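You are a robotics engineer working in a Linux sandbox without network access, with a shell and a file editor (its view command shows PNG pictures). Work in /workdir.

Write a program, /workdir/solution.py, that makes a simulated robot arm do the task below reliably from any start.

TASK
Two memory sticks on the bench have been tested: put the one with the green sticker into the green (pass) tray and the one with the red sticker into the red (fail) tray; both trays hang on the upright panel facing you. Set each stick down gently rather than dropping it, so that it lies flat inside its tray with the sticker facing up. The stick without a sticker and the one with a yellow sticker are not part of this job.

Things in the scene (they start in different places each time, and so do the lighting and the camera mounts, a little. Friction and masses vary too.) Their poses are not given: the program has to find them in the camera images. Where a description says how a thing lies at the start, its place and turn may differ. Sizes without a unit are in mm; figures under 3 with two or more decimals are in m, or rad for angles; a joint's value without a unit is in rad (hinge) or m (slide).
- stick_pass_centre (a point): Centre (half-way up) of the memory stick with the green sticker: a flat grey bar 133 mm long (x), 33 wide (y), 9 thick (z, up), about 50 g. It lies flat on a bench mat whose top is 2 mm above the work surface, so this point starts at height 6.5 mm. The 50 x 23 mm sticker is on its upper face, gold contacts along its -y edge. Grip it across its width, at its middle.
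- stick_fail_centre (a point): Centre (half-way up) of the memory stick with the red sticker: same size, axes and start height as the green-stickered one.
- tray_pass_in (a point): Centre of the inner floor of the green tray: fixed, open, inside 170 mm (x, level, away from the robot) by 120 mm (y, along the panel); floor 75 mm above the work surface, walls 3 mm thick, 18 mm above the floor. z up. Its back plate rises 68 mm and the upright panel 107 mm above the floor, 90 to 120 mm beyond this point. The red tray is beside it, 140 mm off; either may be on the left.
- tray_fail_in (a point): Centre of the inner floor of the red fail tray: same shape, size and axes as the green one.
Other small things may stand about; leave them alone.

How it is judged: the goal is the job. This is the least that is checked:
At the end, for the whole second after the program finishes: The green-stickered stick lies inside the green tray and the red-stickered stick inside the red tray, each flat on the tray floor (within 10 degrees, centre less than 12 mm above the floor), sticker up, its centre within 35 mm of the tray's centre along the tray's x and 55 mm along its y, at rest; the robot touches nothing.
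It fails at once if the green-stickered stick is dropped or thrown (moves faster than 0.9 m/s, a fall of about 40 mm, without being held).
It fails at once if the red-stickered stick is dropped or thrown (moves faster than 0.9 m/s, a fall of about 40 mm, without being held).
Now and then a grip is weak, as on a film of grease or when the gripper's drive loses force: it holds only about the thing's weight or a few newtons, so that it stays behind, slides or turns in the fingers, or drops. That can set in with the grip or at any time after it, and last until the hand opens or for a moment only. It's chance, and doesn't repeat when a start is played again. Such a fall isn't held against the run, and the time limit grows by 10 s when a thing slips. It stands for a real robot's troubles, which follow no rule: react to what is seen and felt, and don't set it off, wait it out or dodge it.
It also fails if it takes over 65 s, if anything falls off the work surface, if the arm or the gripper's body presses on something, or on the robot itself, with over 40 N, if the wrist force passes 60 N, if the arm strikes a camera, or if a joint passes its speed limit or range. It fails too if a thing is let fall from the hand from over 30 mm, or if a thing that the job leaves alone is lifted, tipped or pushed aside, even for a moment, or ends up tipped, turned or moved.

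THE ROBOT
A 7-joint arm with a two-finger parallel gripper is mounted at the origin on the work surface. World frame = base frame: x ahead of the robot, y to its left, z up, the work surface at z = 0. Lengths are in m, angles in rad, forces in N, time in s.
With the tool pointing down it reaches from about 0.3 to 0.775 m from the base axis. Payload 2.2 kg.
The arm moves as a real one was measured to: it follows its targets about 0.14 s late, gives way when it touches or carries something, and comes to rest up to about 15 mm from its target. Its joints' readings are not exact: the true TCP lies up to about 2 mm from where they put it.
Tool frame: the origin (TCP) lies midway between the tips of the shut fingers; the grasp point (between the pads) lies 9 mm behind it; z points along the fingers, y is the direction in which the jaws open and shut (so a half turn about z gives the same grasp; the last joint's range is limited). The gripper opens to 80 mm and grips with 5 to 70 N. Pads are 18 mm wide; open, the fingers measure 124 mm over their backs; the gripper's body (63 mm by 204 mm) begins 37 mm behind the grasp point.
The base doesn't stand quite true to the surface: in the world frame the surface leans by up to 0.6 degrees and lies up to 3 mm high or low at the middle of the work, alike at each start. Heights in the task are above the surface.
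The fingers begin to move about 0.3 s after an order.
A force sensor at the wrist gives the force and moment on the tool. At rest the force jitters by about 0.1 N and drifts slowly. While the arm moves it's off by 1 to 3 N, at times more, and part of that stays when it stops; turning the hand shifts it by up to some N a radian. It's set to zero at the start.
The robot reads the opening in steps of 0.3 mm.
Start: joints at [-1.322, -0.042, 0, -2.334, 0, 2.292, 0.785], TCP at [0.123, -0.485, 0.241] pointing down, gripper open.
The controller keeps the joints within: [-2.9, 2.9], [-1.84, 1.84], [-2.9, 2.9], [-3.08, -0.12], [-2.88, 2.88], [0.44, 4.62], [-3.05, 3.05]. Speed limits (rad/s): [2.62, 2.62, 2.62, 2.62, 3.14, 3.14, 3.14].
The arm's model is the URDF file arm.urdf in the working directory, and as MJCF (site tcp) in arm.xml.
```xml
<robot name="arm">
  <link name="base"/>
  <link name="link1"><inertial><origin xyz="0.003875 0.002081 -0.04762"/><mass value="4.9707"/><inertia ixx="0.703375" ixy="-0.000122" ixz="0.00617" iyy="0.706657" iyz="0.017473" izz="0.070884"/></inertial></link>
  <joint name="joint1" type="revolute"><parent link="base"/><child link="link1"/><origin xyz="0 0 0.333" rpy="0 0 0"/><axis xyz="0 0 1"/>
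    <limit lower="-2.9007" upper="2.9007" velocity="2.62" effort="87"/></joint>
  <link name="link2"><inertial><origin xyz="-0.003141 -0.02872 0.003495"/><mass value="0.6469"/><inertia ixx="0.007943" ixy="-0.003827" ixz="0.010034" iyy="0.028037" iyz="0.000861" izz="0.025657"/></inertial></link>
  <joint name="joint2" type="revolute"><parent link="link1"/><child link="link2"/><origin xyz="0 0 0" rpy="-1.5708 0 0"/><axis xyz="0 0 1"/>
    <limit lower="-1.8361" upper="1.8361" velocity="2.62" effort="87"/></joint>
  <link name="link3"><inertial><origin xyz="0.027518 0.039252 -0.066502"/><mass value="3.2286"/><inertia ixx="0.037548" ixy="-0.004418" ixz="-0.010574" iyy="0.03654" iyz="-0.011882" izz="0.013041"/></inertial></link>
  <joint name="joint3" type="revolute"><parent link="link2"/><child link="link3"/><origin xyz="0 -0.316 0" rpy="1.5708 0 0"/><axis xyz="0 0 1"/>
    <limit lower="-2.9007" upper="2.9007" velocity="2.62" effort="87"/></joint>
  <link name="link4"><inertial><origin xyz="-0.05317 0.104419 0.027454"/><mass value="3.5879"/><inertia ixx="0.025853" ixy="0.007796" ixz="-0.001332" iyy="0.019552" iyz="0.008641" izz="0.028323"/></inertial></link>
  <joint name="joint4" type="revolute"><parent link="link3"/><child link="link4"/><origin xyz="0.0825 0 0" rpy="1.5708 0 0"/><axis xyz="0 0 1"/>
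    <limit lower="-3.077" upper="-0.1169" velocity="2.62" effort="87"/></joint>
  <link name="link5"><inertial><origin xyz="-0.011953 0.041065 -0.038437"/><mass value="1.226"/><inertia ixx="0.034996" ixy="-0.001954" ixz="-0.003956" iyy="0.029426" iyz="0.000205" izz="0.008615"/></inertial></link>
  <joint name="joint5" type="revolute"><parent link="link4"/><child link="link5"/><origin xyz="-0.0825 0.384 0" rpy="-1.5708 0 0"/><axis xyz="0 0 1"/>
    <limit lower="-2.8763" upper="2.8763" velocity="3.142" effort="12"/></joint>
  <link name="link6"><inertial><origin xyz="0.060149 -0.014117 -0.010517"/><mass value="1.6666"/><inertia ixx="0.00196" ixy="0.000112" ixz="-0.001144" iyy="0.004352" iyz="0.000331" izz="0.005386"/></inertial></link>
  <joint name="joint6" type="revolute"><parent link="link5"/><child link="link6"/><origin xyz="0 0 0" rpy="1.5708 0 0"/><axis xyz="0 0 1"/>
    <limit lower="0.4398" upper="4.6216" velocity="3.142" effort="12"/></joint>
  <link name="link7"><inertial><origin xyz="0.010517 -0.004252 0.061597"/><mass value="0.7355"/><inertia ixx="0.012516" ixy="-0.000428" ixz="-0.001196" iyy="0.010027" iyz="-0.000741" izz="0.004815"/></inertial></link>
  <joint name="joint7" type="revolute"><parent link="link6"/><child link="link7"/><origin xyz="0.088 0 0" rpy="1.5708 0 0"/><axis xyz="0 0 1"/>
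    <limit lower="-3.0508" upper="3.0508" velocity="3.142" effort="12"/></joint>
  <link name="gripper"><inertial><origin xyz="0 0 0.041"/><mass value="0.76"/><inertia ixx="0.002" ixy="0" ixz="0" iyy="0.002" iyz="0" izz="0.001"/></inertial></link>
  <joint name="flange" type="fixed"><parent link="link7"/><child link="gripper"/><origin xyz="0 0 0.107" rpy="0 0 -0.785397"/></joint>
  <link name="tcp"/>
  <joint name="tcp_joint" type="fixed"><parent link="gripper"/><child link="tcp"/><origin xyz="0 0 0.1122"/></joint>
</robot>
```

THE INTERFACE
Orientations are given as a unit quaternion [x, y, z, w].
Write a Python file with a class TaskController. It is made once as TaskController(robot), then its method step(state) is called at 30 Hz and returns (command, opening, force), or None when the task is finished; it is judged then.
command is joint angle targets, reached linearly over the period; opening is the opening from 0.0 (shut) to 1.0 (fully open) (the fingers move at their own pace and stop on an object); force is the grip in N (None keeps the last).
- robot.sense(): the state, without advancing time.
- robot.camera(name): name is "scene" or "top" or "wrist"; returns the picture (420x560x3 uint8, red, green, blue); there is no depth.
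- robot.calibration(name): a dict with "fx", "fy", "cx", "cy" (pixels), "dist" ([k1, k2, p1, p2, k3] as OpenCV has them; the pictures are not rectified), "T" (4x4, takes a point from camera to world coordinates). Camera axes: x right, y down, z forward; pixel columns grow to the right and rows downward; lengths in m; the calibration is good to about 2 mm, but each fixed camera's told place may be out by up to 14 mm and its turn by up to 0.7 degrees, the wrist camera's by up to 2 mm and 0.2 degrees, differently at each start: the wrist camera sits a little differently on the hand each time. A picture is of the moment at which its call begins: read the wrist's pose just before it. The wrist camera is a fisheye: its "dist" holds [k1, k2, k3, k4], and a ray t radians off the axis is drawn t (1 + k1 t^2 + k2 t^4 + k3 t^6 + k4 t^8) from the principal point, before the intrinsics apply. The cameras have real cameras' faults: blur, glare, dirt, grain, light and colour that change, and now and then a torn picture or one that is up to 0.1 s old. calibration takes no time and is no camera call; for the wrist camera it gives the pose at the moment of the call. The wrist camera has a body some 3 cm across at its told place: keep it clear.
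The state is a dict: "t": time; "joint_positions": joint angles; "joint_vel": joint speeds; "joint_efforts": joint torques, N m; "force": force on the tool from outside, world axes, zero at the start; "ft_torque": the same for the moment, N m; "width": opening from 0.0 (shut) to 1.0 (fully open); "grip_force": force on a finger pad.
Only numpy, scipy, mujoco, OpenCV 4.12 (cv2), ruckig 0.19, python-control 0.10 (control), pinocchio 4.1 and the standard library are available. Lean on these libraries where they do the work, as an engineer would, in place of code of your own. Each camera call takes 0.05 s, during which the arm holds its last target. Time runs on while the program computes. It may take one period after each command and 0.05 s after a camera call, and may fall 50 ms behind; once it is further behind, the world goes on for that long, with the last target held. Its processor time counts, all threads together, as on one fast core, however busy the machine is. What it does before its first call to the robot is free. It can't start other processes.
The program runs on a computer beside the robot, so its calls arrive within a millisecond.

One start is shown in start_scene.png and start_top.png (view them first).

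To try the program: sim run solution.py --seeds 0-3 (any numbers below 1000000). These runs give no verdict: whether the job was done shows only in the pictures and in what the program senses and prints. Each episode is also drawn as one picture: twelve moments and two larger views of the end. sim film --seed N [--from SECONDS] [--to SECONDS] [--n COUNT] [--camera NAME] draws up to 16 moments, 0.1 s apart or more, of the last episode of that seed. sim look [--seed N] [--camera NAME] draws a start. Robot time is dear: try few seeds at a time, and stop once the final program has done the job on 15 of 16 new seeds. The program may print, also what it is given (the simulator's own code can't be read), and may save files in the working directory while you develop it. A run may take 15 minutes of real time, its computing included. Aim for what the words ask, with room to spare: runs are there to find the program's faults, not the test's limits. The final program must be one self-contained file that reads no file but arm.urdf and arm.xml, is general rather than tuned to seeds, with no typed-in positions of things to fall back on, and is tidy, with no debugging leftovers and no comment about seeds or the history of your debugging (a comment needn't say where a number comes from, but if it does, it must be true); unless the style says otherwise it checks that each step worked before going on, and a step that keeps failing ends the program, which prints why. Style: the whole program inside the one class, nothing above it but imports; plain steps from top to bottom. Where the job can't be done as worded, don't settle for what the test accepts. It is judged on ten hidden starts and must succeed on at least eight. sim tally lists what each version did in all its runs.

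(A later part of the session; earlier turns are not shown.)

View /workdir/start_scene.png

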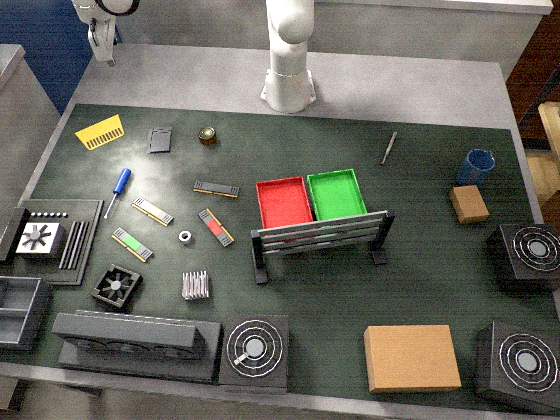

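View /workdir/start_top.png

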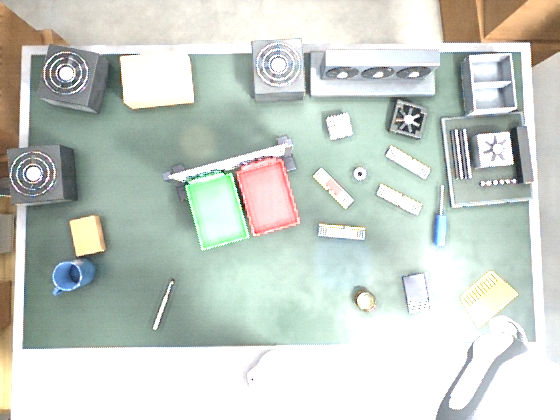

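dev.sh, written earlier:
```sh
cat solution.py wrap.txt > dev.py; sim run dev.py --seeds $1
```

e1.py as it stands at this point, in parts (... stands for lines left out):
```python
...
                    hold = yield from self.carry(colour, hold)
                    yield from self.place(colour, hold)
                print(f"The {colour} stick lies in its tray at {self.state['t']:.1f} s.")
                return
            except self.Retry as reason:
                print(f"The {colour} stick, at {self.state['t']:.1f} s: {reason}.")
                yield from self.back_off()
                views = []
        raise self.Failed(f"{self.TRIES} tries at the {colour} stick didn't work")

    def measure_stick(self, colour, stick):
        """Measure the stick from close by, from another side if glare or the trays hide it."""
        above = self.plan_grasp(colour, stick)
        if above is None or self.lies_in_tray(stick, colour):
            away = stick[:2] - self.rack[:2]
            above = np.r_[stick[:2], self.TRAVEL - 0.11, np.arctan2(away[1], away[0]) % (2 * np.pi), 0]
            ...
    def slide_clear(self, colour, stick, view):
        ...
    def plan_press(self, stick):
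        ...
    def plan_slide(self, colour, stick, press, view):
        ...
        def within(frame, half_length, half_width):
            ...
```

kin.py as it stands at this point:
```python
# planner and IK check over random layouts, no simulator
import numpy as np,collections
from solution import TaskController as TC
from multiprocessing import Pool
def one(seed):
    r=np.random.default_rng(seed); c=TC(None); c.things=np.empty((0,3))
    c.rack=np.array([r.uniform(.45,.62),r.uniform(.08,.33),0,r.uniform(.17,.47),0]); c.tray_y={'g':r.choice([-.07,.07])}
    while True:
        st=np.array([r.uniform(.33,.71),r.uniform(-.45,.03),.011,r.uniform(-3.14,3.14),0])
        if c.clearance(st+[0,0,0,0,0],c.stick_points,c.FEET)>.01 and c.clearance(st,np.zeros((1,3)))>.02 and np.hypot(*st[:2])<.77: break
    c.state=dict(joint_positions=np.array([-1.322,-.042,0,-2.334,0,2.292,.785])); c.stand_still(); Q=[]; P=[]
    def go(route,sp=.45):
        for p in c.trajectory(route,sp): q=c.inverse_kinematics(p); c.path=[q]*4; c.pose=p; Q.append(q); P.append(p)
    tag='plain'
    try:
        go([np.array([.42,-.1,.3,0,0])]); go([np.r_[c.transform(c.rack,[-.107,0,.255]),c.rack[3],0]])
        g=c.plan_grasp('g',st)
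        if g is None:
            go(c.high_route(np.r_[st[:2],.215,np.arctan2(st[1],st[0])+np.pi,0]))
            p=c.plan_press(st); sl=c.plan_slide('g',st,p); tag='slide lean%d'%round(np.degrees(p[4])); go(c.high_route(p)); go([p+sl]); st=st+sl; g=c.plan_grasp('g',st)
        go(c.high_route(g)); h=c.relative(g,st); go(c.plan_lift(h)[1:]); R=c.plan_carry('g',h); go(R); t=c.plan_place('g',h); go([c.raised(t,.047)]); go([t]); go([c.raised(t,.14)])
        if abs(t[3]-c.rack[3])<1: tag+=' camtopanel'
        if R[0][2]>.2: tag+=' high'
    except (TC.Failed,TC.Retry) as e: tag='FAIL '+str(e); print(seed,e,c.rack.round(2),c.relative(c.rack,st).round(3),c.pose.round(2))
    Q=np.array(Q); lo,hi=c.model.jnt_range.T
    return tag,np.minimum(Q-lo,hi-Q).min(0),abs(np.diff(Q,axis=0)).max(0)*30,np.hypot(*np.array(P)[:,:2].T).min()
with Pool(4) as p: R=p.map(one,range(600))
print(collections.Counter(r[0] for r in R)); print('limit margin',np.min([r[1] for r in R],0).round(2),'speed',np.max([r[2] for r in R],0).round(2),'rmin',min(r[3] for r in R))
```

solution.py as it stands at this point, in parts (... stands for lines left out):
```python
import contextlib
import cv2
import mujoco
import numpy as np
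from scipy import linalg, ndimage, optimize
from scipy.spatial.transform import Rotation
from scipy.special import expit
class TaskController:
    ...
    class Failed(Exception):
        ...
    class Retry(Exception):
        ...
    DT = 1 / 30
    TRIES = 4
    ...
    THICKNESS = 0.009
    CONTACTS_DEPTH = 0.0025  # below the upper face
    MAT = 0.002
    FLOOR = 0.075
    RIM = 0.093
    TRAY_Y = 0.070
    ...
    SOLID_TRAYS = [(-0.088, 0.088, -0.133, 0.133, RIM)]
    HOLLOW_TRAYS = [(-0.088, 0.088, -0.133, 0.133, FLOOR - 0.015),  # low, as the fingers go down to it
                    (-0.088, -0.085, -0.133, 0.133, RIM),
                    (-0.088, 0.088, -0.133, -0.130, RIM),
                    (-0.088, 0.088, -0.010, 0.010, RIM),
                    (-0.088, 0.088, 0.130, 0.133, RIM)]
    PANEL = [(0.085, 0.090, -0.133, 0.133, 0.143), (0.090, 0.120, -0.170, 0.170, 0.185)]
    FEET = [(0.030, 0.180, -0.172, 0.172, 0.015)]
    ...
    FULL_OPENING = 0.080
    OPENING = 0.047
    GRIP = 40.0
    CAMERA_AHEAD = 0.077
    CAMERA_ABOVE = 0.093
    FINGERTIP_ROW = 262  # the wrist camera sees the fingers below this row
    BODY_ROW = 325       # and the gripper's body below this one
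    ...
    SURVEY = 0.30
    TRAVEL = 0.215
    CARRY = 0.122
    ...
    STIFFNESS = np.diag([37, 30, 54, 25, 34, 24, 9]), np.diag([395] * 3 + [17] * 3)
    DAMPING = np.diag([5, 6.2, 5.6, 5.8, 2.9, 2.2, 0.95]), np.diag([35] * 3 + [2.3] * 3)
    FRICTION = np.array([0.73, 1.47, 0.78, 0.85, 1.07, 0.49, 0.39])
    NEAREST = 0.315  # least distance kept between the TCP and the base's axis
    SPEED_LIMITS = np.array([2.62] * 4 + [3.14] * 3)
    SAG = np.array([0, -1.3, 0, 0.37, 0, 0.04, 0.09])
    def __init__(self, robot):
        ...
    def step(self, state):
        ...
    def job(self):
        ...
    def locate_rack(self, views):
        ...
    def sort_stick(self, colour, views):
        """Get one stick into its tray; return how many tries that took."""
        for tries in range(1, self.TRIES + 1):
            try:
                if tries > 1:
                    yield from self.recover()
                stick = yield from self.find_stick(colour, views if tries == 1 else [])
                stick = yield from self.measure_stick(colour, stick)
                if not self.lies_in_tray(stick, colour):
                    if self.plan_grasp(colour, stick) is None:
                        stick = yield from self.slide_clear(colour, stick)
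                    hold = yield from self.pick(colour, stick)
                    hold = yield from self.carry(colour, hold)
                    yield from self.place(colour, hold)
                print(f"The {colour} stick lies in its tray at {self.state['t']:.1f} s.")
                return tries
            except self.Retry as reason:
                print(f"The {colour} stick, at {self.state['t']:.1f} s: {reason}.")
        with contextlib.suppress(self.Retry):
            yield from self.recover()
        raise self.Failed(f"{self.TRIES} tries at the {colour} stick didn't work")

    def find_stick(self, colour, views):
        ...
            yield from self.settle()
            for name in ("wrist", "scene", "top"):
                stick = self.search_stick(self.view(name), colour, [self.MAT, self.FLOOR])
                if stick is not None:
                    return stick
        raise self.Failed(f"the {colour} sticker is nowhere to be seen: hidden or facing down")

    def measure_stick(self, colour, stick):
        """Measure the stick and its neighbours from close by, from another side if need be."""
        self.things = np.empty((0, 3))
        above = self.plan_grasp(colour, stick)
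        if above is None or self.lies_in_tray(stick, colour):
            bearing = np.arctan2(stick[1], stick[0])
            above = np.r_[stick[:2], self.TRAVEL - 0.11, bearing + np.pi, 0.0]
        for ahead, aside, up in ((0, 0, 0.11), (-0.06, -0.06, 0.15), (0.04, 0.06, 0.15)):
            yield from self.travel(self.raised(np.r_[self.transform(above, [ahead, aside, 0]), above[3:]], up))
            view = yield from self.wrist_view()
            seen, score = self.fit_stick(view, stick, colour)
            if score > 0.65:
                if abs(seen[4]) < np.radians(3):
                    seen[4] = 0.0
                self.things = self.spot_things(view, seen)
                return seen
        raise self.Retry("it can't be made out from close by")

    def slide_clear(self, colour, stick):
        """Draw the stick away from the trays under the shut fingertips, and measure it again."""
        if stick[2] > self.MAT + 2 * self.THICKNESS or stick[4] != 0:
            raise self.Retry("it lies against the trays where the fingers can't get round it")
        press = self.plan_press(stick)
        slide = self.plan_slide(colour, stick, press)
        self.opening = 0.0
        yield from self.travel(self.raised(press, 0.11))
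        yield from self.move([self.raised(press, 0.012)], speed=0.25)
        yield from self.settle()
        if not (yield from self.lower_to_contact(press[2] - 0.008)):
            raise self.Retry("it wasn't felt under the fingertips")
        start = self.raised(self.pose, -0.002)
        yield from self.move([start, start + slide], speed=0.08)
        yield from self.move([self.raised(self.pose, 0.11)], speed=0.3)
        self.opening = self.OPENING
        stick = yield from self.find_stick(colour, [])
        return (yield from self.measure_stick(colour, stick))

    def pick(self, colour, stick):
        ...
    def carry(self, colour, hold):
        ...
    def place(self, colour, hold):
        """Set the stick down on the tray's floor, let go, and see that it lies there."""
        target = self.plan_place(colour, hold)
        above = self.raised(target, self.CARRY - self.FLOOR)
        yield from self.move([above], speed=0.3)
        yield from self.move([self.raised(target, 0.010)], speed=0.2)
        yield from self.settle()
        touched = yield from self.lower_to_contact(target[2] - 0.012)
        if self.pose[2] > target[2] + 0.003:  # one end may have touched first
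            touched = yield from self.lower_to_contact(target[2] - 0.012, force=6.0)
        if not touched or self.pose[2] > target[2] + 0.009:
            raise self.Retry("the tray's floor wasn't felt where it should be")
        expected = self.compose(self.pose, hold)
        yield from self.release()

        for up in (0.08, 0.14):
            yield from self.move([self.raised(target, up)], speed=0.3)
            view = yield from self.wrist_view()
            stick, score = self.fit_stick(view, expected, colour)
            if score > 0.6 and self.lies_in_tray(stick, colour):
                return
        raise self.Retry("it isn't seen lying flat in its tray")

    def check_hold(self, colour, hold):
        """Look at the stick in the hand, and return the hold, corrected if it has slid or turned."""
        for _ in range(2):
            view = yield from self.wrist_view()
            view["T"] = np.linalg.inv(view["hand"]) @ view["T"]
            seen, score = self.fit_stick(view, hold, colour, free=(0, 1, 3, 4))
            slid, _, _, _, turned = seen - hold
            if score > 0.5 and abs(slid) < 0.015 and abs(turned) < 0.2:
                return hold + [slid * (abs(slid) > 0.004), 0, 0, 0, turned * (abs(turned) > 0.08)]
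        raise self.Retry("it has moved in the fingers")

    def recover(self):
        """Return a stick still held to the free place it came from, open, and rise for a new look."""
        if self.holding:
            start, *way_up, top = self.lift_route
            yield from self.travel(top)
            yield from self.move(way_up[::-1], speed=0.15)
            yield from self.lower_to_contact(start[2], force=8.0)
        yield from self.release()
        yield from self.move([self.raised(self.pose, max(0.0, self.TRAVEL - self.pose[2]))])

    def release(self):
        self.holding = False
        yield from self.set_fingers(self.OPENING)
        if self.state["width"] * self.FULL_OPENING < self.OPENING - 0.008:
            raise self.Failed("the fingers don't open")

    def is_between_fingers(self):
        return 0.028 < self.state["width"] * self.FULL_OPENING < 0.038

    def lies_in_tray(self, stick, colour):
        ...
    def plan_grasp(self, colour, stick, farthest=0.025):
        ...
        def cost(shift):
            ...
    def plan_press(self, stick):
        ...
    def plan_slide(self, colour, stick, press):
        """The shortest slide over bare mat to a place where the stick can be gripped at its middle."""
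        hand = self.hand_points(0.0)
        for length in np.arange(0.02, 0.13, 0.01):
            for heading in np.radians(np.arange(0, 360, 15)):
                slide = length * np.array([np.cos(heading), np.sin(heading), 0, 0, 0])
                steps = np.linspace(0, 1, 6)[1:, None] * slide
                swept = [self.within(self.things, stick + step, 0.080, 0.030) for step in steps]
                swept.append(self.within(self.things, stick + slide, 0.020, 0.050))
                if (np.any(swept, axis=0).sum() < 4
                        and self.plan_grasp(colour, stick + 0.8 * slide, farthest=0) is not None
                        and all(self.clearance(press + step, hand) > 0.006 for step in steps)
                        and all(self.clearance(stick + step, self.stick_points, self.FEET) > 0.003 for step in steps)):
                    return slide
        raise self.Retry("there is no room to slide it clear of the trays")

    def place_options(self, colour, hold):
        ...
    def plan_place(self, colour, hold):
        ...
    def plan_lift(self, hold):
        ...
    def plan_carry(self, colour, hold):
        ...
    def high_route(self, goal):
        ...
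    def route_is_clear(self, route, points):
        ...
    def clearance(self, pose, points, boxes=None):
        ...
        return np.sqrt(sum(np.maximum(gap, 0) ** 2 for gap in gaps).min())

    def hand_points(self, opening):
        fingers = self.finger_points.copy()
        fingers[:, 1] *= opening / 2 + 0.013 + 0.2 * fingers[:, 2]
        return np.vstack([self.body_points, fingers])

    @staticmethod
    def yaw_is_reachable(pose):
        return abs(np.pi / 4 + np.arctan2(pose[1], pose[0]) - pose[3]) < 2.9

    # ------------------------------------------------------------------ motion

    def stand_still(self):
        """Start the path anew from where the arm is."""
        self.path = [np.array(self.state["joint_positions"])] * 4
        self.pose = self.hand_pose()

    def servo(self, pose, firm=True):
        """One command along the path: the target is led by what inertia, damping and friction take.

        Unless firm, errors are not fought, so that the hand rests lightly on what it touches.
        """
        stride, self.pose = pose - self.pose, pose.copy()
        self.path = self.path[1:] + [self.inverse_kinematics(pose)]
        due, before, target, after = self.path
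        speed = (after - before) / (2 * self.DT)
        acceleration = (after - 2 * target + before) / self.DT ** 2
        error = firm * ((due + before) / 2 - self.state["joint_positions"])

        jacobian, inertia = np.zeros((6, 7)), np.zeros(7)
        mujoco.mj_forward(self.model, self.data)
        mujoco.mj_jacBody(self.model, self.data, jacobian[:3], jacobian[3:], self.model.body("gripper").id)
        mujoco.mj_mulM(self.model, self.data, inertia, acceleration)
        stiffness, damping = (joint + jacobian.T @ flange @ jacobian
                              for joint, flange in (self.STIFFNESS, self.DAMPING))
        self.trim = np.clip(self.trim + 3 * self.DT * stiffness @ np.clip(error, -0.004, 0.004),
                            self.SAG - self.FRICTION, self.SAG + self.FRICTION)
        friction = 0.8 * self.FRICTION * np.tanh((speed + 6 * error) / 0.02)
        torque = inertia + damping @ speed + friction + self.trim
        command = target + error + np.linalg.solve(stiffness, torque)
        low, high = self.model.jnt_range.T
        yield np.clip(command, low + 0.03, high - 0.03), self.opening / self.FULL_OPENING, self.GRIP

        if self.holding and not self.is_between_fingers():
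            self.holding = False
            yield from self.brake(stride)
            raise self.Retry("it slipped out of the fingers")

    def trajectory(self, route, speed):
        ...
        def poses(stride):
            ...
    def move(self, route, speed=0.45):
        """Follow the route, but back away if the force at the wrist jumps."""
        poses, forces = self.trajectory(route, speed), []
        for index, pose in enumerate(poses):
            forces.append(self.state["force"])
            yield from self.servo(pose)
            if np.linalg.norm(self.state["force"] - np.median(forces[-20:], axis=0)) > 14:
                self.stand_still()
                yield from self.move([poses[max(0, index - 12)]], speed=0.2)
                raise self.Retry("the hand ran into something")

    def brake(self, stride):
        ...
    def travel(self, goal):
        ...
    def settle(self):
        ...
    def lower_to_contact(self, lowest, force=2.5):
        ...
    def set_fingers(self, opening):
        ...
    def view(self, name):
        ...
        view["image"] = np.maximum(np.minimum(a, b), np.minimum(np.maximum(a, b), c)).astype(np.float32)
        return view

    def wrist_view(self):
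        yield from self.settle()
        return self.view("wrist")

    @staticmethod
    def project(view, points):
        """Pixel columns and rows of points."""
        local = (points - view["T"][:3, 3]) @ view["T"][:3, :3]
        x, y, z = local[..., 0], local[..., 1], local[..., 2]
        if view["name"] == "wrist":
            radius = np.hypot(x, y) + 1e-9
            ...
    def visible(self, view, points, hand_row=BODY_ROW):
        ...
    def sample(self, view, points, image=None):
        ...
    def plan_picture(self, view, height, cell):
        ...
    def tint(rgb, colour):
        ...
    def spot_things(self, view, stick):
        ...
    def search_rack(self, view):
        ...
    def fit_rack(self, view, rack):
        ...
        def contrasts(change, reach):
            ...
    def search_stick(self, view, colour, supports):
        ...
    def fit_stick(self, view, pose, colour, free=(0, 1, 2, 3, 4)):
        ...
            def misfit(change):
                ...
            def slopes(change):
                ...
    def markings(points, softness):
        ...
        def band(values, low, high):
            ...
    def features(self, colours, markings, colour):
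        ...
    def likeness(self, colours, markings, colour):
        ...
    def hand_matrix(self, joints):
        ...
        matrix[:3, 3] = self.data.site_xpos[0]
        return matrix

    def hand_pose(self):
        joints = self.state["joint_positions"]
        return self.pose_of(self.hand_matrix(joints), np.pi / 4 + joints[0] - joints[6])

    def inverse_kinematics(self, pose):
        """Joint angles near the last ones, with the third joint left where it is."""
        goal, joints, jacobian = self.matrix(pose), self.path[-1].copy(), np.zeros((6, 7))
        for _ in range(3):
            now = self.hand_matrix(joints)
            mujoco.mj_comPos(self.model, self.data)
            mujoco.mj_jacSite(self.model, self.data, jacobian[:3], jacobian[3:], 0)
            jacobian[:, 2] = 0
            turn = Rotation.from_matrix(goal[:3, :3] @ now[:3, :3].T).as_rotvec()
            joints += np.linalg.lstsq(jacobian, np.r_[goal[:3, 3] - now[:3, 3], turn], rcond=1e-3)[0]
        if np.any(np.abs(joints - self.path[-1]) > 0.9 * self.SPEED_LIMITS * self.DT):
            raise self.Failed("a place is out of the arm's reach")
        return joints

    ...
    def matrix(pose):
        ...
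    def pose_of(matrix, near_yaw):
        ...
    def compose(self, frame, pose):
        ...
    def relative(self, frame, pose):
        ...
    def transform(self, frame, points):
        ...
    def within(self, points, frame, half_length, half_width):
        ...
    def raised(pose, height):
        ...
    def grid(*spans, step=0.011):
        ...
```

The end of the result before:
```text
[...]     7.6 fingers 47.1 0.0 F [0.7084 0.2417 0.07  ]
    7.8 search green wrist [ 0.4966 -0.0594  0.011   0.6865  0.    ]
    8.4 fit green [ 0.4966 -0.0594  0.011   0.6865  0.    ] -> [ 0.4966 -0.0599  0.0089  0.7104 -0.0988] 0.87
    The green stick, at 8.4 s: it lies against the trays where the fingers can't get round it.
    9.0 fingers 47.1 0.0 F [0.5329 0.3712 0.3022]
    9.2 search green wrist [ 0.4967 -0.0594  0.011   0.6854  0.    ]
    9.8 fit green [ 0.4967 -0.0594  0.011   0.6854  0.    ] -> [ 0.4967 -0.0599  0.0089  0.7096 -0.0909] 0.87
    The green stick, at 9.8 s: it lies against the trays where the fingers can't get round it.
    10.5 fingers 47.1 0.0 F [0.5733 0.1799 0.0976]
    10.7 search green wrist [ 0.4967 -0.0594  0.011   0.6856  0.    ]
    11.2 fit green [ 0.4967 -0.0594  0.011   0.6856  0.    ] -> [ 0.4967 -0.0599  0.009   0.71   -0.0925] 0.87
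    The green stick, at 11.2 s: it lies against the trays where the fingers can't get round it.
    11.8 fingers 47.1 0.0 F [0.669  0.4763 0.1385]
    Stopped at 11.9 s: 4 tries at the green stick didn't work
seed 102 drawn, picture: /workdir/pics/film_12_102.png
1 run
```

```bash
cd /workdir; python3 -c "
import pickle,glob,cv2,numpy as np
np.set_printoptions(precision=3,suppress=True,linewidth=200)
F=sorted(glob.glob('data/run*'))[-3:];ims=[]
for f,k in zip(F,(0,4,0)):
    log,v,fits=pickle.load(open(f,'rb')); ims.append(fits[k][0]['image'])
cv2.imwrite('h.png',np.hstack(ims)[...,::-1])
log,v,fits=pickle.load(open(F[0],'rb'))
for l in log[-62::3]+log[-3:]: print(round(l[0]['t'],2),l[2],l[3],l[0]['force'],l[0]['joint_positions'][[1,3,5]])
"
```

View /workdir/h.png

```text
10.15 [0.439 0.012 0.006 3.459 0.   ] [0.44  0.012 0.008 3.46  0.003] [-2.535 -2.395  2.502] [ 0.408 -2.553  2.964]
10.25 [0.44  0.012 0.007 3.46  0.003] [0.44  0.012 0.008 3.46  0.003] [-2.395 -2.463  3.619] [ 0.409 -2.553  2.964]
10.35 [0.44  0.012 0.006 3.46  0.003] [0.441 0.012 0.008 3.458 0.005] [-2.159 -2.666  0.295] [ 0.409 -2.552  2.967]
10.45 [0.438 0.012 0.006 3.46  0.003] [0.441 0.012 0.008 3.458 0.005] [-2.535 -2.673  4.14 ] [ 0.41  -2.552  2.967]
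10.55 [0.436 0.012 0.006 3.46  0.003] [0.44  0.012 0.008 3.458 0.006] [-1.493 -1.989  4.555] [ 0.41  -2.553  2.969]
10.65 [0.432 0.012 0.006 3.46  0.003] [0.44  0.012 0.008 3.458 0.011] [-0.21  -2.27   5.907] [ 0.409 -2.557  2.978]
10.75 [0.426 0.012 0.006 3.46  0.003] [0.436 0.011 0.008 3.457 0.011] [-0.375 -1.81   5.803] [ 0.404 -2.569  2.984]
10.85 [0.419 0.012 0.006 3.46  0.003] [0.429 0.011 0.008 3.457 0.009] [-0.478 -2.758  5.569] [ 0.394 -2.59   2.993]
10.95 [0.411 0.012 0.006 3.46  0.003] [0.421 0.011 0.008 3.456 0.008] [-0.687 -2.715  5.276] [ 0.383 -2.616  3.008]
11.05 [0.401 0.012 0.006 3.46  0.003] [0.412 0.011 0.008 3.456 0.008] [ 0.109 -2.416  6.019] [ 0.372 -2.642  3.023]
11.15 [0.391 0.012 0.006 3.46  0.003] [0.403 0.01  0.008 3.456 0.008] [ 0.113 -1.887  6.395] [ 0.361 -2.669  3.038]
11.25 [0.381 0.012 0.006 3.46  0.003] [0.393 0.01  0.009 3.456 0.008] [ 0.242 -2.339  5.726] [ 0.35  -2.698  3.056]
11.35 [0.372 0.012 0.006 3.46  0.003] [0.384 0.011 0.009 3.457 0.008] [ 0.504 -2.132  6.826] [ 0.338 -2.728  3.074]
11.45 [0.363 0.012 0.006 3.46  0.003] [0.374 0.011 0.009 3.458 0.008] [-0.056 -2.756  7.145] [ 0.327 -2.756  3.091]
11.55 [0.355 0.012 0.006 3.46  0.003] [0.365 0.011 0.009 3.459 0.008] [-1.299 -2.436  6.608] [ 0.318 -2.781  3.107]
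11.65 [0.349 0.012 0.006 3.46  0.003] [0.358 0.011 0.009 3.459 0.008] [-1.019 -1.919  6.693] [ 0.31  -2.802  3.12 ]
11.75 [0.345 0.012 0.006 3.46  0.003] [0.353 0.012 0.009 3.459 0.009] [-0.91  -3.281  9.574] [ 0.306 -2.817  3.132]
11.85 [0.342 0.012 0.006 3.46  0.003] [0.35  0.012 0.009 3.459 0.012] [ 0.471 -2.884  9.516] [ 0.305 -2.82   3.137]
11.95 [0.34  0.012 0.006 3.46  0.003] [0.347 0.012 0.009 3.46  0.013] [-0.026 -3.336 11.341] [ 0.305 -2.82   3.138]
12.05 [0.34  0.012 0.006 3.46  0.003] [0.346 0.012 0.009 3.459 0.013] [ 0.214 -2.236 11.66 ] [ 0.305 -2.82   3.138]
12.15 [0.34  0.012 0.006 3.46  0.003] [0.346 0.012 0.009 3.458 0.013] [ 0.292 -2.579 11.707] [ 0.305 -2.82   3.138]
12.12 [0.34  0.012 0.006 3.46  0.003] [0.346 0.012 0.009 3.459 0.013] [ 0.324 -2.206 11.749] [ 0.305 -2.82   3.138]
12.15 [0.34  0.012 0.006 3.46  0.003] [0.346 0.012 0.009 3.458 0.013] [ 0.292 -2.579 11.707] [ 0.305 -2.82   3.138]
12.18 [0.34  0.012 0.007 3.46  0.003] [0.346 0.012 0.009 3.458 0.013] [ 0.348 -2.705 11.548] [ 0.305 -2.82   3.138]
```

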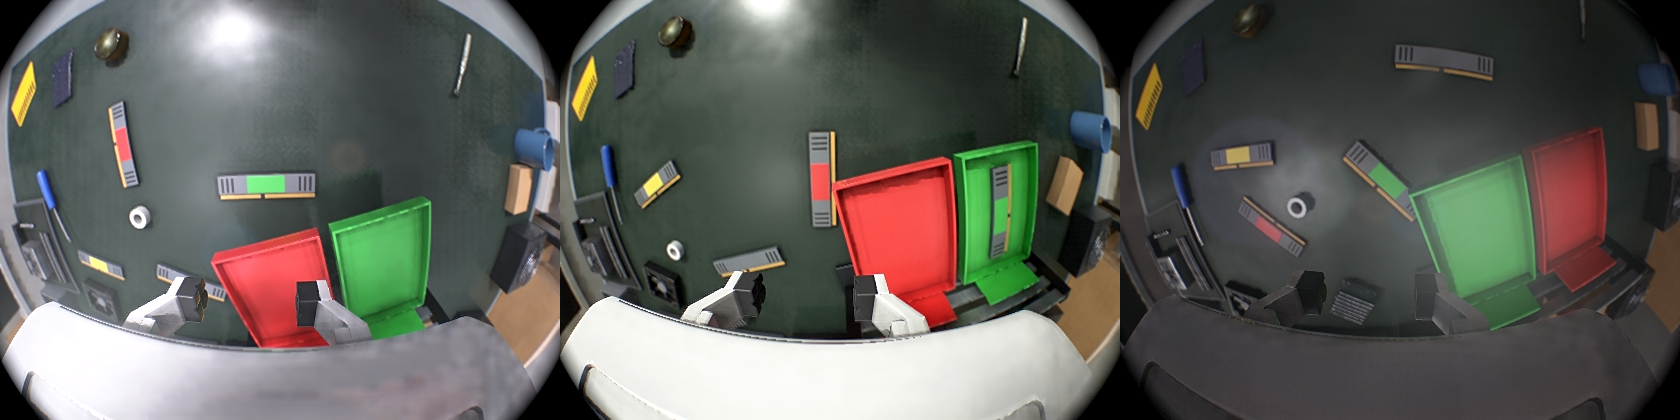

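```bash
cd /workdir; cat > e7.py <<'E'
exec(open('ed.py').read())
block('    def inverse_kinematics','        if np.any(np.abs(joints','''    def inverse_kinematics(self, pose):
        """Joint angles near the last ones; a light pull on joints 3 and 5 tames the wrist's singularity."""
        goal, joints, jacobian = self.matrix(pose), self.path[-1].copy(), np.zeros((6, 7))
        weights = np.diag([5, 5, 5, 1, 1, 1])
        pull = 0.03 * np.eye(7)[[2, 4]]
        for _ in range(3):
            now = self.hand_matrix(joints)
            mujoco.mj_comPos(self.model, self.data)
            mujoco.mj_jacSite(self.model, self.data, jacobian[:3], jacobian[3:], 0)
            turn = Rotation.from_matrix(goal[:3, :3] @ now[:3, :3].T).as_rotvec()
            error = np.r_[weights @ np.r_[goal[:3, 3] - now[:3, 3], turn], -pull @ joints]
            joints += np.linalg.lstsq(np.vstack([weights @ jacobian, pull]), error, rcond=None)[0]
''')
rep('''        self.path = [np.array(self.state["joint_positions"])] * 4
        self.pose = self.hand_pose()
''','''        self.pose = self.hand_pose()
        self.path = [self.inverse_kinematics(self.pose, self.state["joint_positions"])] * 4
''')
rep("def inverse_kinematics(self, pose):","def inverse_kinematics(self, pose, near):")
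rep("near the last ones;","near the given ones;")
rep("self.matrix(pose), self.path[-1].copy(),","self.matrix(pose), np.array(near),")
rep('''        if np.any(np.abs(joints - self.path[-1]) > 0.9 * self.SPEED_LIMITS * self.DT):
            raise self.Failed("a place is out of the arm's reach")
''','')
rep('''[self.inverse_kinematics(pose)]
        due, before, target, after = self.path
''','''[self.inverse_kinematics(pose, self.path[-1])]
        due, before, target, after = self.path
        if np.any(np.abs(after - target) > 0.9 * self.SPEED_LIMITS * self.DT):
            raise self.Failed("a place is out of the arm's reach")
''')
rep('''                if abs(seen[4]) < np.radians(3):
                    seen[4] = 0.0
''','''                seen = self.level(view, seen, colour, untouched)
''')
rep("def measure_stick(self, colour, stick):","def measure_stick(self, colour, stick, untouched):")
rep("stick = yield from self.measure_stick(colour, stick)","stick = yield from self.measure_stick(colour, stick, untouched=bool(views))")
rep("(yield from self.measure_stick(colour, stick))","(yield from self.measure_stick(colour, stick, untouched=False))")
rep('''                    yield from self.recover()
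                stick = yield from self.find_stick(colour, views if tries == 1 else [])''','''                    views = []
                    yield from self.recover()
                stick = yield from self.find_stick(colour, views)''')
rep('''    @staticmethod
    def markings''','''    def level(self, view, stick, colour, untouched):
        """Refit the stick as lying flat on the mat or a tray's floor, unless it clearly doesn't."""
        top = (self.FLOOR if stick[2] > self.FLOOR / 2 else self.MAT) + self.THICKNESS
        if not untouched and (abs(stick[2] - top) > 0.009 or abs(stick[4]) > np.radians(6)):
            return stick
        return self.fit_stick(view, np.r_[stick[:2], top, stick[3], 0.0], colour, free=(0, 1, 3))[0]

    @staticmethod
    def markings''')
rep("if stick[2] > self.MAT + 2 * self.THICKNESS or stick[4] != 0:","if stick[2] > self.MAT + 3 * self.THICKNESS or abs(stick[4]) > np.radians(10):")
rep("axis=0)) > 14:","axis=0)) > 18:")
rep("start = self.raised(self.pose, -0.002)","start = self.raised(self.pose, -0.001)")
rep('''                if (np.any(swept, axis=0).sum() < 4
''','''                if (np.any(swept, axis=0).sum() < 4
                        and np.linalg.norm((stick + slide)[:2]) > self.NEAREST + 0.02
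''')
save()
E
python3 e7.py; sed -i 's/c.inverse_kinematics(p)/c.inverse_kinematics(p,c.path[-1])/; s/go(c.high_route(g)); h=/g[4]+=r.normal()*.03; go(c.high_route(g)); h=/' kin.py; OMP_NUM_THREADS=1 python3 kin.py; sh dev.sh 119; sh dev.sh 131;  sh dev.sh 102
```

```text
Counter({'plain': 567, 'slide lean0': 23, 'plain high': 6, 'slide lean-15': 2, 'slide lean0 high': 2})
limit margin [1.58 0.66 2.57 0.05 2.51 1.4  0.08] speed [3.29 1.79 2.81 2.21 3.09 1.8  2.51] rmin 0.31499999999999995
seed 119: ran (39.63 s, 0.87 s of it while the program computed)
  peaks (forces smoothed over 0.04 s; joint_speed as a share of its limit): {'wrist_N': 17.17, 'joint_speed': 0.69}
  printed:
    3.4 rack [0.542  0.102  0.     0.2793 0.    ] (array([0.5443, 0.1055, 0.    , 0.3172, 0.    ]), np.float64(1.0)) {'green': 0.07, 'red': -0.07}
    3.4 search green wrist [0.4361 0.0121 0.011  1.6263 0.    ]
    6.8 fit green [0.4361 0.0121 0.011  1.6263 0.    ] -> [0.4391 0.0118 0.0144 1.6202 0.0134] 0.87
    6.8 fit green [0.4391 0.0118 0.011  1.6202 0.    ] -> [0.4401 0.0118 0.011  1.6241 0.    ] 0.87
    press [0.4401 0.0118 0.011  3.4588 0.    ] stick [0.4401 0.0118 0.011  1.6241 0.    ]
    slide [-0.1  0.   0.   0.   0. ]
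    9.7 contact True low 0.0030 at [0.4408 0.0117 0.0083 3.46   0.0027] err [0. 0. 0. 0. 0.]
    12.5 search green wrist [0.3447 0.0113 0.011  1.6471 0.    ]
    15.3 fit green [0.3447 0.0113 0.011  1.6471 0.    ] -> [0.3429 0.0091 0.0113 1.6471 0.0307] 0.92
    15.3 fit green [0.3429 0.0091 0.011  1.6471 0.    ] -> [0.3429 0.0087 0.011  1.6468 0.    ] 0.92
    hold [-0.    -0.     0.009  0.    -0.   ] things near 0
    17.3 contact True low -0.0060 at [0.343  0.0089 0.     1.6453 0.0003] err [0. 0. 0. 0. 0.]
    17.9 fingers 32.3 40.0 F [-4.4389  0.4416 -0.4257]
    18.9 fit green [-0.    -0.     0.009  0.    -0.   ] -> [-0.0002  0.0001  0.009  -0.0087  0.0034] 0.91
    20.5 fit green [-0.     0.     0.009  0.     0.   ] -> [ 0.0016 -0.0001  0.009   0.0025 -0.0339] 0.94
    22.8 contact True low 0.0630 at [0.5228 0.1719 0.0757 3.4594 0.0013] err [0. 0. 0. 0. 0.]
    23.4 fingers 47.1 0.0 F [-2.2869 -2.2964  0.1813]
    24.1 fit green [0.5228 0.1719 0.0847 3.4594 0.0013] -> [0.5227 0.1725 0.0849 3.4596 0.0129] 0.95
    The green stick lies in its tray at 24.1 s.
    24.1 search red wrist [ 0.3707 -0.2115  0.011   0.1646  0.    ]
    28.2 fit red [ 0.3707 -0.2115  0.011   0.1646  0.    ] -> [ 0.3871 -0.2106  0.0129  0.1689 -0.8873] 0.75
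    28.2 fit red [ 0.3871 -0.2106  0.011   0.1689  0.    ] -> [ 0.3719 -0.213   0.011   0.1594  0.    ] 0.00
    hold [ 0.     0.     0.009  0.    -0.   ] things near 0
    30.2 contact True low -0.0060 at [ 0.3719 -0.2131 -0.0008  0.1602 -0.0005] err [0. 0. 0. 0. 0.]
    30.9 fingers 32.3 40.1 F [-2.4939  4.3242  3.2978]
    31.8 fit red [ 0.     0.     0.009  0.    -0.   ] -> [-0.0015 -0.0005  0.009  -0.0121  0.0283] 0.86
    34.4 fit red [0.    0.    0.009 0.    0.   ] -> [-0.0005 -0.0001  0.009  -0.002  -0.0464] 0.92
    36.8 contact True low 0.0630 at [0.5659 0.0395 0.0718 3.4601 0.0001] err [0. 0. 0. 0. 0.]
    37.4 fingers 46.8 0.4 F [-1.6976 -2.9691  1.1854]
    38.2 fit red [0.5659 0.0395 0.0808 3.4601 0.0001] -> [0.5668 0.0403 0.0846 3.4592 0.0054] 0.96
    The red stick lies in its tray at 38.2 s.
    Done at 38.2 s.
seed 119 drawn, picture: /workdir/pics/film_13_119.png
1 run
seed 131: ran (35.93 s, 0.93 s of it while the program computed)
  peaks (forces smoothed over 0.04 s; joint_speed as a share of its limit): {'wrist_N': 14.69, 'joint_speed': 0.75}
  printed:
    3.5 rack [0.497  0.156  0.     0.2793 0.    ] (array([0.4946, 0.1657, 0.    , 0.269 , 0.    ]), np.float64(1.0)) {'green': 0.07, 'red': -0.07}
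    3.5 search green wrist [ 0.5242 -0.1841  0.011   2.0182  0.    ]
    6.7 fit green [ 0.5242 -0.1841  0.011   2.0182  0.    ] -> [ 0.5211 -0.1864  0.0105  2.021  -0.0039] 0.92
    6.7 fit green [ 0.5211 -0.1864  0.011   2.021   0.    ] -> [ 0.521  -0.1862  0.011   2.021   0.    ] 0.92
    hold [ 0.    -0.     0.009  0.    -0.   ] things near 0
    8.8 contact True low -0.0060 at [ 0.5209 -0.1864 -0.0016  2.0198  0.0001] err [0. 0. 0. 0. 0.]
    9.4 fingers 32.3 40.0 F [-1.7738  2.8693  0.3971]
    10.4 fit green [ 0.    -0.     0.009  0.    -0.   ] -> [-0.0002  0.0013  0.009  -0.0031 -0.0252] 0.95
    12.2 fit green [ 0.     0.     0.009  0.    -0.   ] -> [ 0.0002  0.0012  0.009  -0.0001 -0.0337] 0.96
    14.6 contact True low 0.0630 at [0.4759 0.2329 0.0728 3.4094 0.0004] err [0. 0. 0. 0. 0.]
    15.2 fingers 46.8 0.6 F [-1.7225 -0.2344  1.4364]
    16.0 fit green [0.4759 0.2329 0.0818 3.4094 0.0004] -> [ 0.4761  0.2323  0.0843  3.4118 -0.0069] 0.94
    The green stick lies in its tray at 16.0 s.
    16.0 search red wrist [ 0.4614  0.002   0.011  -3.1091  0.    ]
    17.7 fit red [ 0.4614  0.002   0.011  -3.1091  0.    ] -> [ 0.4573 -0.002   0.0179 -3.1284 -0.0631] 0.81
    17.7 fit red [ 0.4573 -0.002   0.011  -3.1284  0.    ] -> [ 0.4584 -0.0022  0.011  -3.1276  0.    ] 0.79
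    press [ 0.4584 -0.0022  0.0148  1.8398 -0.4363] stick [ 0.4584 -0.0022  0.011  -3.1276  0.    ]
    slide [-0.0966 -0.0259  0.      0.      0.    ]
    21.3 contact True low 0.0068 at [ 0.4581 -0.0022  0.011   1.8404 -0.4359] err [0. 0. 0. 0. 0.]
    24.1 search red wrist [ 0.3666 -0.0275  0.011   2.9275  0.    ]
    26.1 fit red [ 0.3666 -0.0275  0.011   2.9275  0.    ] -> [ 0.3664 -0.0287  0.0132  2.9272 -0.0241] 0.91
    26.1 fit red [ 0.3664 -0.0287  0.011   2.9272  0.    ] -> [ 0.3669 -0.0288  0.011   2.9274  0.    ] 0.91
    hold [-0.     0.     0.009  0.     0.   ] things near 0
    28.1 contact True low -0.0060 at [ 0.3669 -0.0287 -0.0004  2.9264  0.001 ] err [0. 0. 0. 0. 0.]
    28.8 fingers 32.3 40.2 F [-2.3615  2.0713  2.0857]
    29.7 fit red [-0.     0.     0.009  0.     0.   ] -> [-0.      0.0013  0.009  -0.0043 -0.0404] 0.97
    30.8 fit red [-0.     0.     0.009  0.     0.   ] -> [ 0.0008  0.0013  0.009  -0.0116 -0.0727] 0.94
    33.1 contact True low 0.0630 at [0.5138 0.0982 0.0756 3.4113 0.0034] err [0. 0. 0. 0. 0.]
    33.8 fingers 47.1 0.0 F [-2.141   0.9024  0.1018]
    34.5 fit red [0.5138 0.0981 0.0846 3.4113 0.0034] -> [ 0.5143  0.0975  0.0836  3.4128 -0.0034] 0.96
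    The red stick lies in its tray at 34.5 s.
    Done at 34.5 s.
seed 131 drawn, picture: /workdir/pics/film_14_131.png
1 run
seed 102: ran (39.08 s, 1.07 s of it while the program computed)
  peaks (forces smoothed over 0.04 s; joint_speed as a share of its limit): {'wrist_N': 14.36, 'joint_speed': 0.85}
  printed:
    3.5 rack [0.542  0.12   0.     0.2793 0.    ] (array([0.5444, 0.1205, 0.    , 0.2549, 0.    ]), np.float64(0.9833333333333333)) {'green': -0.07, 'red': 0.07}
    3.5 search green wrist [ 0.4989 -0.0585  0.011   0.6874  0.    ]
    6.9 fit green [ 0.4989 -0.0585  0.011   0.6874  0.    ] -> [ 0.4968 -0.06    0.0084  0.7045 -0.0838] 0.88
    6.9 fit green [ 0.4968 -0.06    0.011   0.7045  0.    ] -> [ 0.4967 -0.0593  0.011   0.6872  0.    ] 0.88
    press [ 0.4967 -0.0593  0.0133  1.8257 -0.2618] stick [ 0.4967 -0.0593  0.011   0.6872  0.    ]
    slide [-0.02   -0.0346  0.      0.      0.    ]
    10.4 contact True low 0.0053 at [ 0.4967 -0.0595  0.0092  1.8262 -0.2612] err [0. 0. 0. 0. 0.]
    12.0 search green wrist [ 0.4797 -0.0919  0.011   0.61    0.    ]
    14.3 fit green [ 0.4797 -0.0919  0.011   0.61    0.    ] -> [ 0.4816 -0.0922  0.0088  0.6106  0.0167] 0.95
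    14.3 fit green [ 0.4816 -0.0922  0.011   0.6106  0.    ] -> [ 0.4822 -0.0919  0.011   0.6096  0.    ] 0.95
    hold [ 0.     0.     0.009  0.    -0.   ] things near 0
    16.4 contact True low -0.0060 at [ 0.4822 -0.092  -0.0011  0.6102 -0.0005] err [0. 0. 0. 0. 0.]
    17.0 fingers 32.3 40.2 F [0.2501 0.3353 0.7317]
    18.0 fit green [ 0.     0.     0.009  0.    -0.   ] -> [-0.0012  0.0007  0.009   0.0058  0.0017] 0.92
    20.3 fit green [0.    0.    0.009 0.    0.   ] -> [ 0.0015  0.0005  0.009  -0.0018 -0.0692] 0.86
    22.7 contact True low 0.0630 at [0.5619 0.053  0.0718 3.3976 0.0005] err [0. 0. 0. 0. 0.]
    23.4 fingers 47.1 0.4 F [ 0.6526 -0.4311  0.8933]
    24.2 fit green [0.5619 0.053  0.0808 3.3976 0.0005] -> [0.5639 0.0533 0.0804 3.403  0.0214] 0.90
    The green stick lies in its tray at 24.2 s.
    24.2 search red wrist [ 0.5447 -0.2537  0.011  -2.347   0.    ]
    27.6 fit red [ 0.5447 -0.2537  0.011  -2.347   0.    ] -> [ 0.5449 -0.2556  0.006  -2.3448 -0.041 ] 0.93
    27.6 fit red [ 0.5449 -0.2556  0.011  -2.3448  0.    ] -> [ 0.5463 -0.2548  0.011  -2.3494  0.    ] 0.93
    hold [ 0.     -0.      0.009  -3.1416 -0.    ] things near 14
    29.7 contact True low -0.0060 at [ 0.5463 -0.2547 -0.0018  0.7932  0.    ] err [0. 0. 0. 0. 0.]
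    30.3 fingers 32.3 40.0 F [ 0.0661 -0.0886  0.6033]
    31.3 fit red [ 0.     -0.      0.009  -3.1416 -0.    ] -> [-0.0024  0.0012  0.009  -3.1132 -0.0795] 0.88
    33.4 fit red [ 0.     -0.      0.009  -3.1416 -0.    ] -> [-0.0035  0.0013  0.009  -3.1049 -0.1084] 0.87
    35.5 contact True low 0.0631 at [ 0.5265  0.1879  0.0781  3.3985 -0.1051] err [0. 0. 0. 0. 0.]
    36.2 contact True low 0.0631 at [ 0.528   0.1881  0.0725  3.4009 -0.0974] err [0. 0. 0. 0. 0.]
    36.9 fingers 46.8 0.0 F [ 0.2498  0.1084 -0.0807]
    37.6 fit red [ 0.5288  0.1883  0.0814  0.2594 -0.011 ] -> [ 0.5312  0.1881  0.0817  0.262  -0.013 ] 0.94
    The red stick lies in its tray at 37.6 s.
    Done at 37.6 s.
seed 102 drawn, picture: /workdir/pics/film_15_102.png
1 run
```

```bash
cd /workdir; cat > e8.py <<'E'
exec(open('ed.py').read())
rep('''            error = np.r_[weights @ np.r_[goal[:3, 3] - now[:3, 3], turn], -pull @ joints]
            joints += np.linalg.lstsq(np.vstack([weights @ jacobian, pull]), error, rcond=None)[0]
''','''            error = weights @ np.r_[goal[:3, 3] - now[:3, 3], turn]
            joints += np.linalg.lstsq(np.vstack([weights @ jacobian, pull, drag]),
                                      np.r_[error, -pull @ joints, drag @ (near - joints)], rcond=None)[0]
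''')
rep("        pull = 0.03 * np.eye(7)[[2, 4]]\n","        pull, drag = 0.03 * np.eye(7)[[2, 4]], 0.35 * np.eye(7)[[2, 4]]\n")
rep("a light pull on joints 3 and 5 tames the wrist's singularity","pull and drag on joints 3 and 5 tame the singularities")
rep('''return hold + [slid * (abs(slid) > 0.004), 0, 0, 0, turned * (abs(turned) > 0.08)]''','''return hold + [slid * (abs(slid) > 0.004), 0, 0, 0, 0]''')
rep("corrected if it has slid or turned.","corrected if it has slid a little.")
rep("abs(turned) < 0.2:","abs(turned) < 0.22:")
rep("+ 0.003:  # one end may have touched first","+ 0.003:  # one end touched first: press it level")
save()
E
python3 e8.py; OMP_NUM_THREADS=1 python3 kin.py; python3 -c "
import pickle,glob,cv2,numpy as np
F=sorted(glob.glob('data/run*'))[-3:]
log,v,fits=pickle.load(open(F[0],'rb')); k=[i for i,f in enumerate(fits) if f[2][0][4]<-.8][0]
a=fits[k][0]['image'];log,v,fits=pickle.load(open(F[2],'rb'))
cv2.imwrite('h.png',np.hstack([a,fits[-5][0]['image'],fits[-2][0]['image']])[...,::-1])"
```

View /workdir/h.png

```text
Counter({'plain': 567, 'slide lean0': 23, 'plain high': 6, 'slide lean-15': 2, 'slide lean0 high': 2})
limit margin [1.58 0.66 2.66 0.05 2.38 1.4  0.08] speed [1.52 1.79 1.2  2.21 1.05 1.8  2.52] rmin 0.31499999999999995
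```

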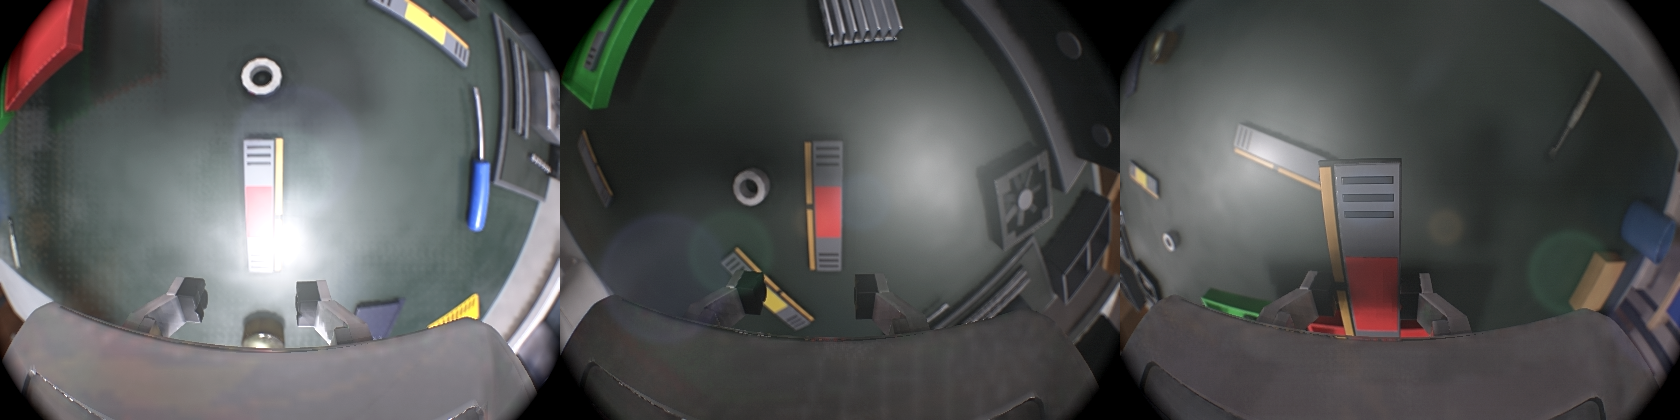

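```bash
cd /workdir; cat > e9.py <<'E'
exec(open('ed.py').read())
block('        for ahead, aside, up in','    def slide_clear','''        looks = []
        for ahead, aside, up in ((0, 0, 0.11), (-0.06, -0.07, 0.15), (0.03, 0.07, 0.15)):
            yield from self.travel(self.raised(np.r_[self.transform(above, [ahead, aside, 0]), above[3:]], up))
            view = yield from self.wrist_view()
            seen, score = self.fit_lying_stick(view, stick, colour, untouched)
            looks.append((score, seen, view))
            if score > 0.8:
                break
        score, seen, view = max(looks, key=lambda look: look[0])
        if score < 0.6:
            raise self.Retry("it can't be made out from close by")
        self.things = self.spot_things(view, seen)
        return seen

''')
block('    def level(','    @staticmethod\n    def markings','''    def fit_lying_stick(self, view, stick, colour, untouched):
        """Fit the stick as flat on the mat or a tray's floor, unless it has been moved and clearly isn't."""
        top = self.MAT + self.THICKNESS
        if not untouched:
            stick, score = self.fit_stick(view, stick, colour)
            if stick[2] > (self.FLOOR + top) / 2:
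                top = self.FLOOR + self.THICKNESS
            if abs(stick[2] - top) > 0.009 or abs(stick[4]) > np.radians(6):
                return stick, score * (abs(stick[4]) < np.radians(35))
        return self.fit_stick(view, np.r_[stick[:2], top, stick[3], 0.0], colour, free=(0, 1, 3))

''')
block('    def check_hold','    def recover','''    def check_hold(self, colour, hold):
        """Look at the stick in the hand, and return the hold, corrected if it has slid a little."""
        here = self.pose
        seen = yield from self.see_hold(colour, hold)
        if seen is None:  # look again with the hand turned, in case of glare
            points = self.hand_points(self.OPENING)
            turns = [here + [0, 0, 0, turn, 0] for turn in (0.5, -0.5)]
            turned = next((pose for pose in turns
                           if self.yaw_is_reachable(pose) and self.route_is_clear([pose], points)), here)
            yield from self.move([turned])
            seen = yield from self.see_hold(colour, hold)
            yield from self.move([here])
        if seen is None:
            raise self.Retry("it has moved in the fingers")
        return seen

    def see_hold(self, colour, hold):
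        view = yield from self.wrist_view()
        view["T"] = np.linalg.inv(view["hand"]) @ view["T"]
        seen, score = self.fit_stick(view, hold, colour, free=(0, 1, 3, 4))
        slid, _, _, _, turned = seen - hold
        if score < 0.5 or abs(slid) > 0.015 or abs(turned) > 0.22:
            return None
        return hold + [slid * (abs(slid) > 0.004 and score > 0.8), 0, 0, 0, 0]

''')
save()
E
python3 e9.py; sh dev.sh 200-207 > out.txt; grep -E "^seed|peaks|stick|Stopped|Done|slide|Error|Trace" out.txt | grep -v drawn; grep " fit " out.txt | awk '$NF<0.8'
```

```text
seed 200: ran (30.64 s, 1.21 s of it while the program computed)
  peaks (forces smoothed over 0.04 s; joint_speed as a share of its limit): {'wrist_N': 8.33, 'joint_speed': 0.7}
    The green stick lies in its tray at 17.0 s.
    The red stick lies in its tray at 29.2 s.
    Done at 29.2 s.
seed 201: ran (31.9 s, 0.98 s of it while the program computed)
  peaks (forces smoothed over 0.04 s; joint_speed as a share of its limit): {'wrist_N': 10.57, 'joint_speed': 0.7}
    The green stick lies in its tray at 16.1 s.
    The red stick lies in its tray at 30.4 s.
    Done at 30.4 s.
seed 202: ran (29.31 s, 0.78 s of it while the program computed)
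  peaks (forces smoothed over 0.04 s; joint_speed as a share of its limit): {'wrist_N': 10.34, 'joint_speed': 0.52}
    The green stick lies in its tray at 16.4 s.
    The red stick lies in its tray at 27.9 s.
    Done at 27.9 s.
seed 203: ran (30.17 s, 0.57 s of it while the program computed)
  peaks (forces smoothed over 0.04 s; joint_speed as a share of its limit): {'wrist_N': 11.8, 'joint_speed': 0.7}
    The green stick lies in its tray at 17.1 s.
    The red stick lies in its tray at 28.7 s.
    Done at 28.7 s.
seed 204: ran (29.91 s, 0.94 s of it while the program computed)
  peaks (forces smoothed over 0.04 s; joint_speed as a share of its limit): {'wrist_N': 10.76, 'joint_speed': 0.61}
    The green stick lies in its tray at 16.0 s.
    The red stick lies in its tray at 28.5 s.
    Done at 28.5 s.
seed 205: ran (25.01 s, 2.42 s of it while the program computed)
  peaks (forces smoothed over 0.04 s; joint_speed as a share of its limit): {'wrist_N': 6.19, 'joint_speed': 0.58}
    The green stick lies in its tray at 16.2 s.
    press [ 0.4978 -0.0183  0.011  -1.3287  0.    ] stick [ 0.4978 -0.0183  0.011   0.0574  0.    ]
    The red stick, at 18.0 s: there is no room to slide it clear of the trays.
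    press [ 0.4979 -0.0183  0.011  -1.3287  0.    ] stick [ 0.4979 -0.0183  0.011   0.0578  0.    ]
    The red stick, at 19.7 s: there is no room to slide it clear of the trays.
    press [ 0.4978 -0.0183  0.011  -1.3287  0.    ] stick [ 0.4978 -0.0183  0.011   0.0579  0.    ]
    The red stick, at 21.2 s: there is no room to slide it clear of the trays.
    press [ 0.4978 -0.0183  0.011  -1.3287  0.    ] stick [ 0.4978 -0.0183  0.011   0.0573  0.    ]
    The red stick, at 22.8 s: there is no room to slide it clear of the trays.
    Stopped at 23.7 s: 4 tries at the red stick didn't work
seed 206: ran (42.08 s, 1.43 s of it while the program computed)
  peaks (forces smoothed over 0.04 s; joint_speed as a share of its limit): {'wrist_N': 12.35, 'joint_speed': 0.7}
    The green stick lies in its tray at 17.4 s.
    The red stick, at 23.9 s: the grip has lost its force.
    The red stick lies in its tray at 38.8 s.
    The green stick lies in its tray at 40.6 s.
    Done at 40.6 s.
seed 207: ran (41.13 s, 2.35 s of it while the program computed)
  peaks (forces smoothed over 0.04 s; joint_speed as a share of its limit): {'wrist_N': 2.89, 'joint_speed': 0.88}
    The green stick, at 12.0 s: the fingers came down on something.
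    The green stick, at 21.3 s: the grip didn't take.
    The green stick, at 29.0 s: the fingers came down on something.
    The green stick, at 38.0 s: the grip didn't take.
    Stopped at 39.8 s: 4 tries at the green stick didn't work
    25.4 fit red [0.    0.    0.009 0.    0.   ] -> [-0.0007  0.0008  0.009   0.0009 -0.0299] 0.79
    19.3 fit red [ 0.4228 -0.3715  0.011  -2.1188  0.    ] -> [ 0.4242 -0.3745  0.011  -2.1161  0.    ] 0.00
    24.6 fit red [0.    0.    0.009 0.    0.   ] -> [-0.0001  0.0007  0.009   0.0069 -0.0035] 0.77
    7.7 fit green [ 0.6649 -0.0508  0.011  -0.3464  0.    ] -> [ 0.6567 -0.0535  0.011  -0.4063  0.    ] 0.00
    14.9 fit green [ 0.684  -0.045   0.084  -0.3455  0.    ] -> [ 0.6665 -0.0447  0.0974 -0.3904 -0.1929] 0.00
    15.9 fit green [ 0.684  -0.045   0.084  -0.3455  0.    ] -> [ 0.6688 -0.0346  0.0632 -0.5232  0.4529] 0.78
    17.0 fit green [ 0.684  -0.045   0.084  -0.3455  0.    ] -> [ 0.6866 -0.0367  0.0862 -0.2496  0.0773] 0.00
    17.0 fit green [ 0.6866 -0.0367  0.084  -0.2496  0.    ] -> [ 0.6867 -0.0366  0.084  -0.2539  0.    ] 0.00
    24.8 fit green [ 0.6613 -0.0521  0.011  -0.3427  0.    ] -> [ 0.6507 -0.0498  0.0196 -0.4498  0.3673] 0.00
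    31.7 fit green [ 0.6841 -0.045   0.084  -0.3455  0.    ] -> [ 0.6724 -0.0479  0.0932 -0.4097 -0.0933] 0.00
    32.7 fit green [ 0.6841 -0.045   0.084  -0.3455  0.    ] -> [ 0.6685 -0.0354  0.0615 -0.5153  0.4405] 0.78
    33.9 fit green [ 0.6841 -0.045   0.084  -0.3455  0.    ] -> [ 0.6809 -0.0339  0.0908 -0.2333  0.2355] 0.00
```

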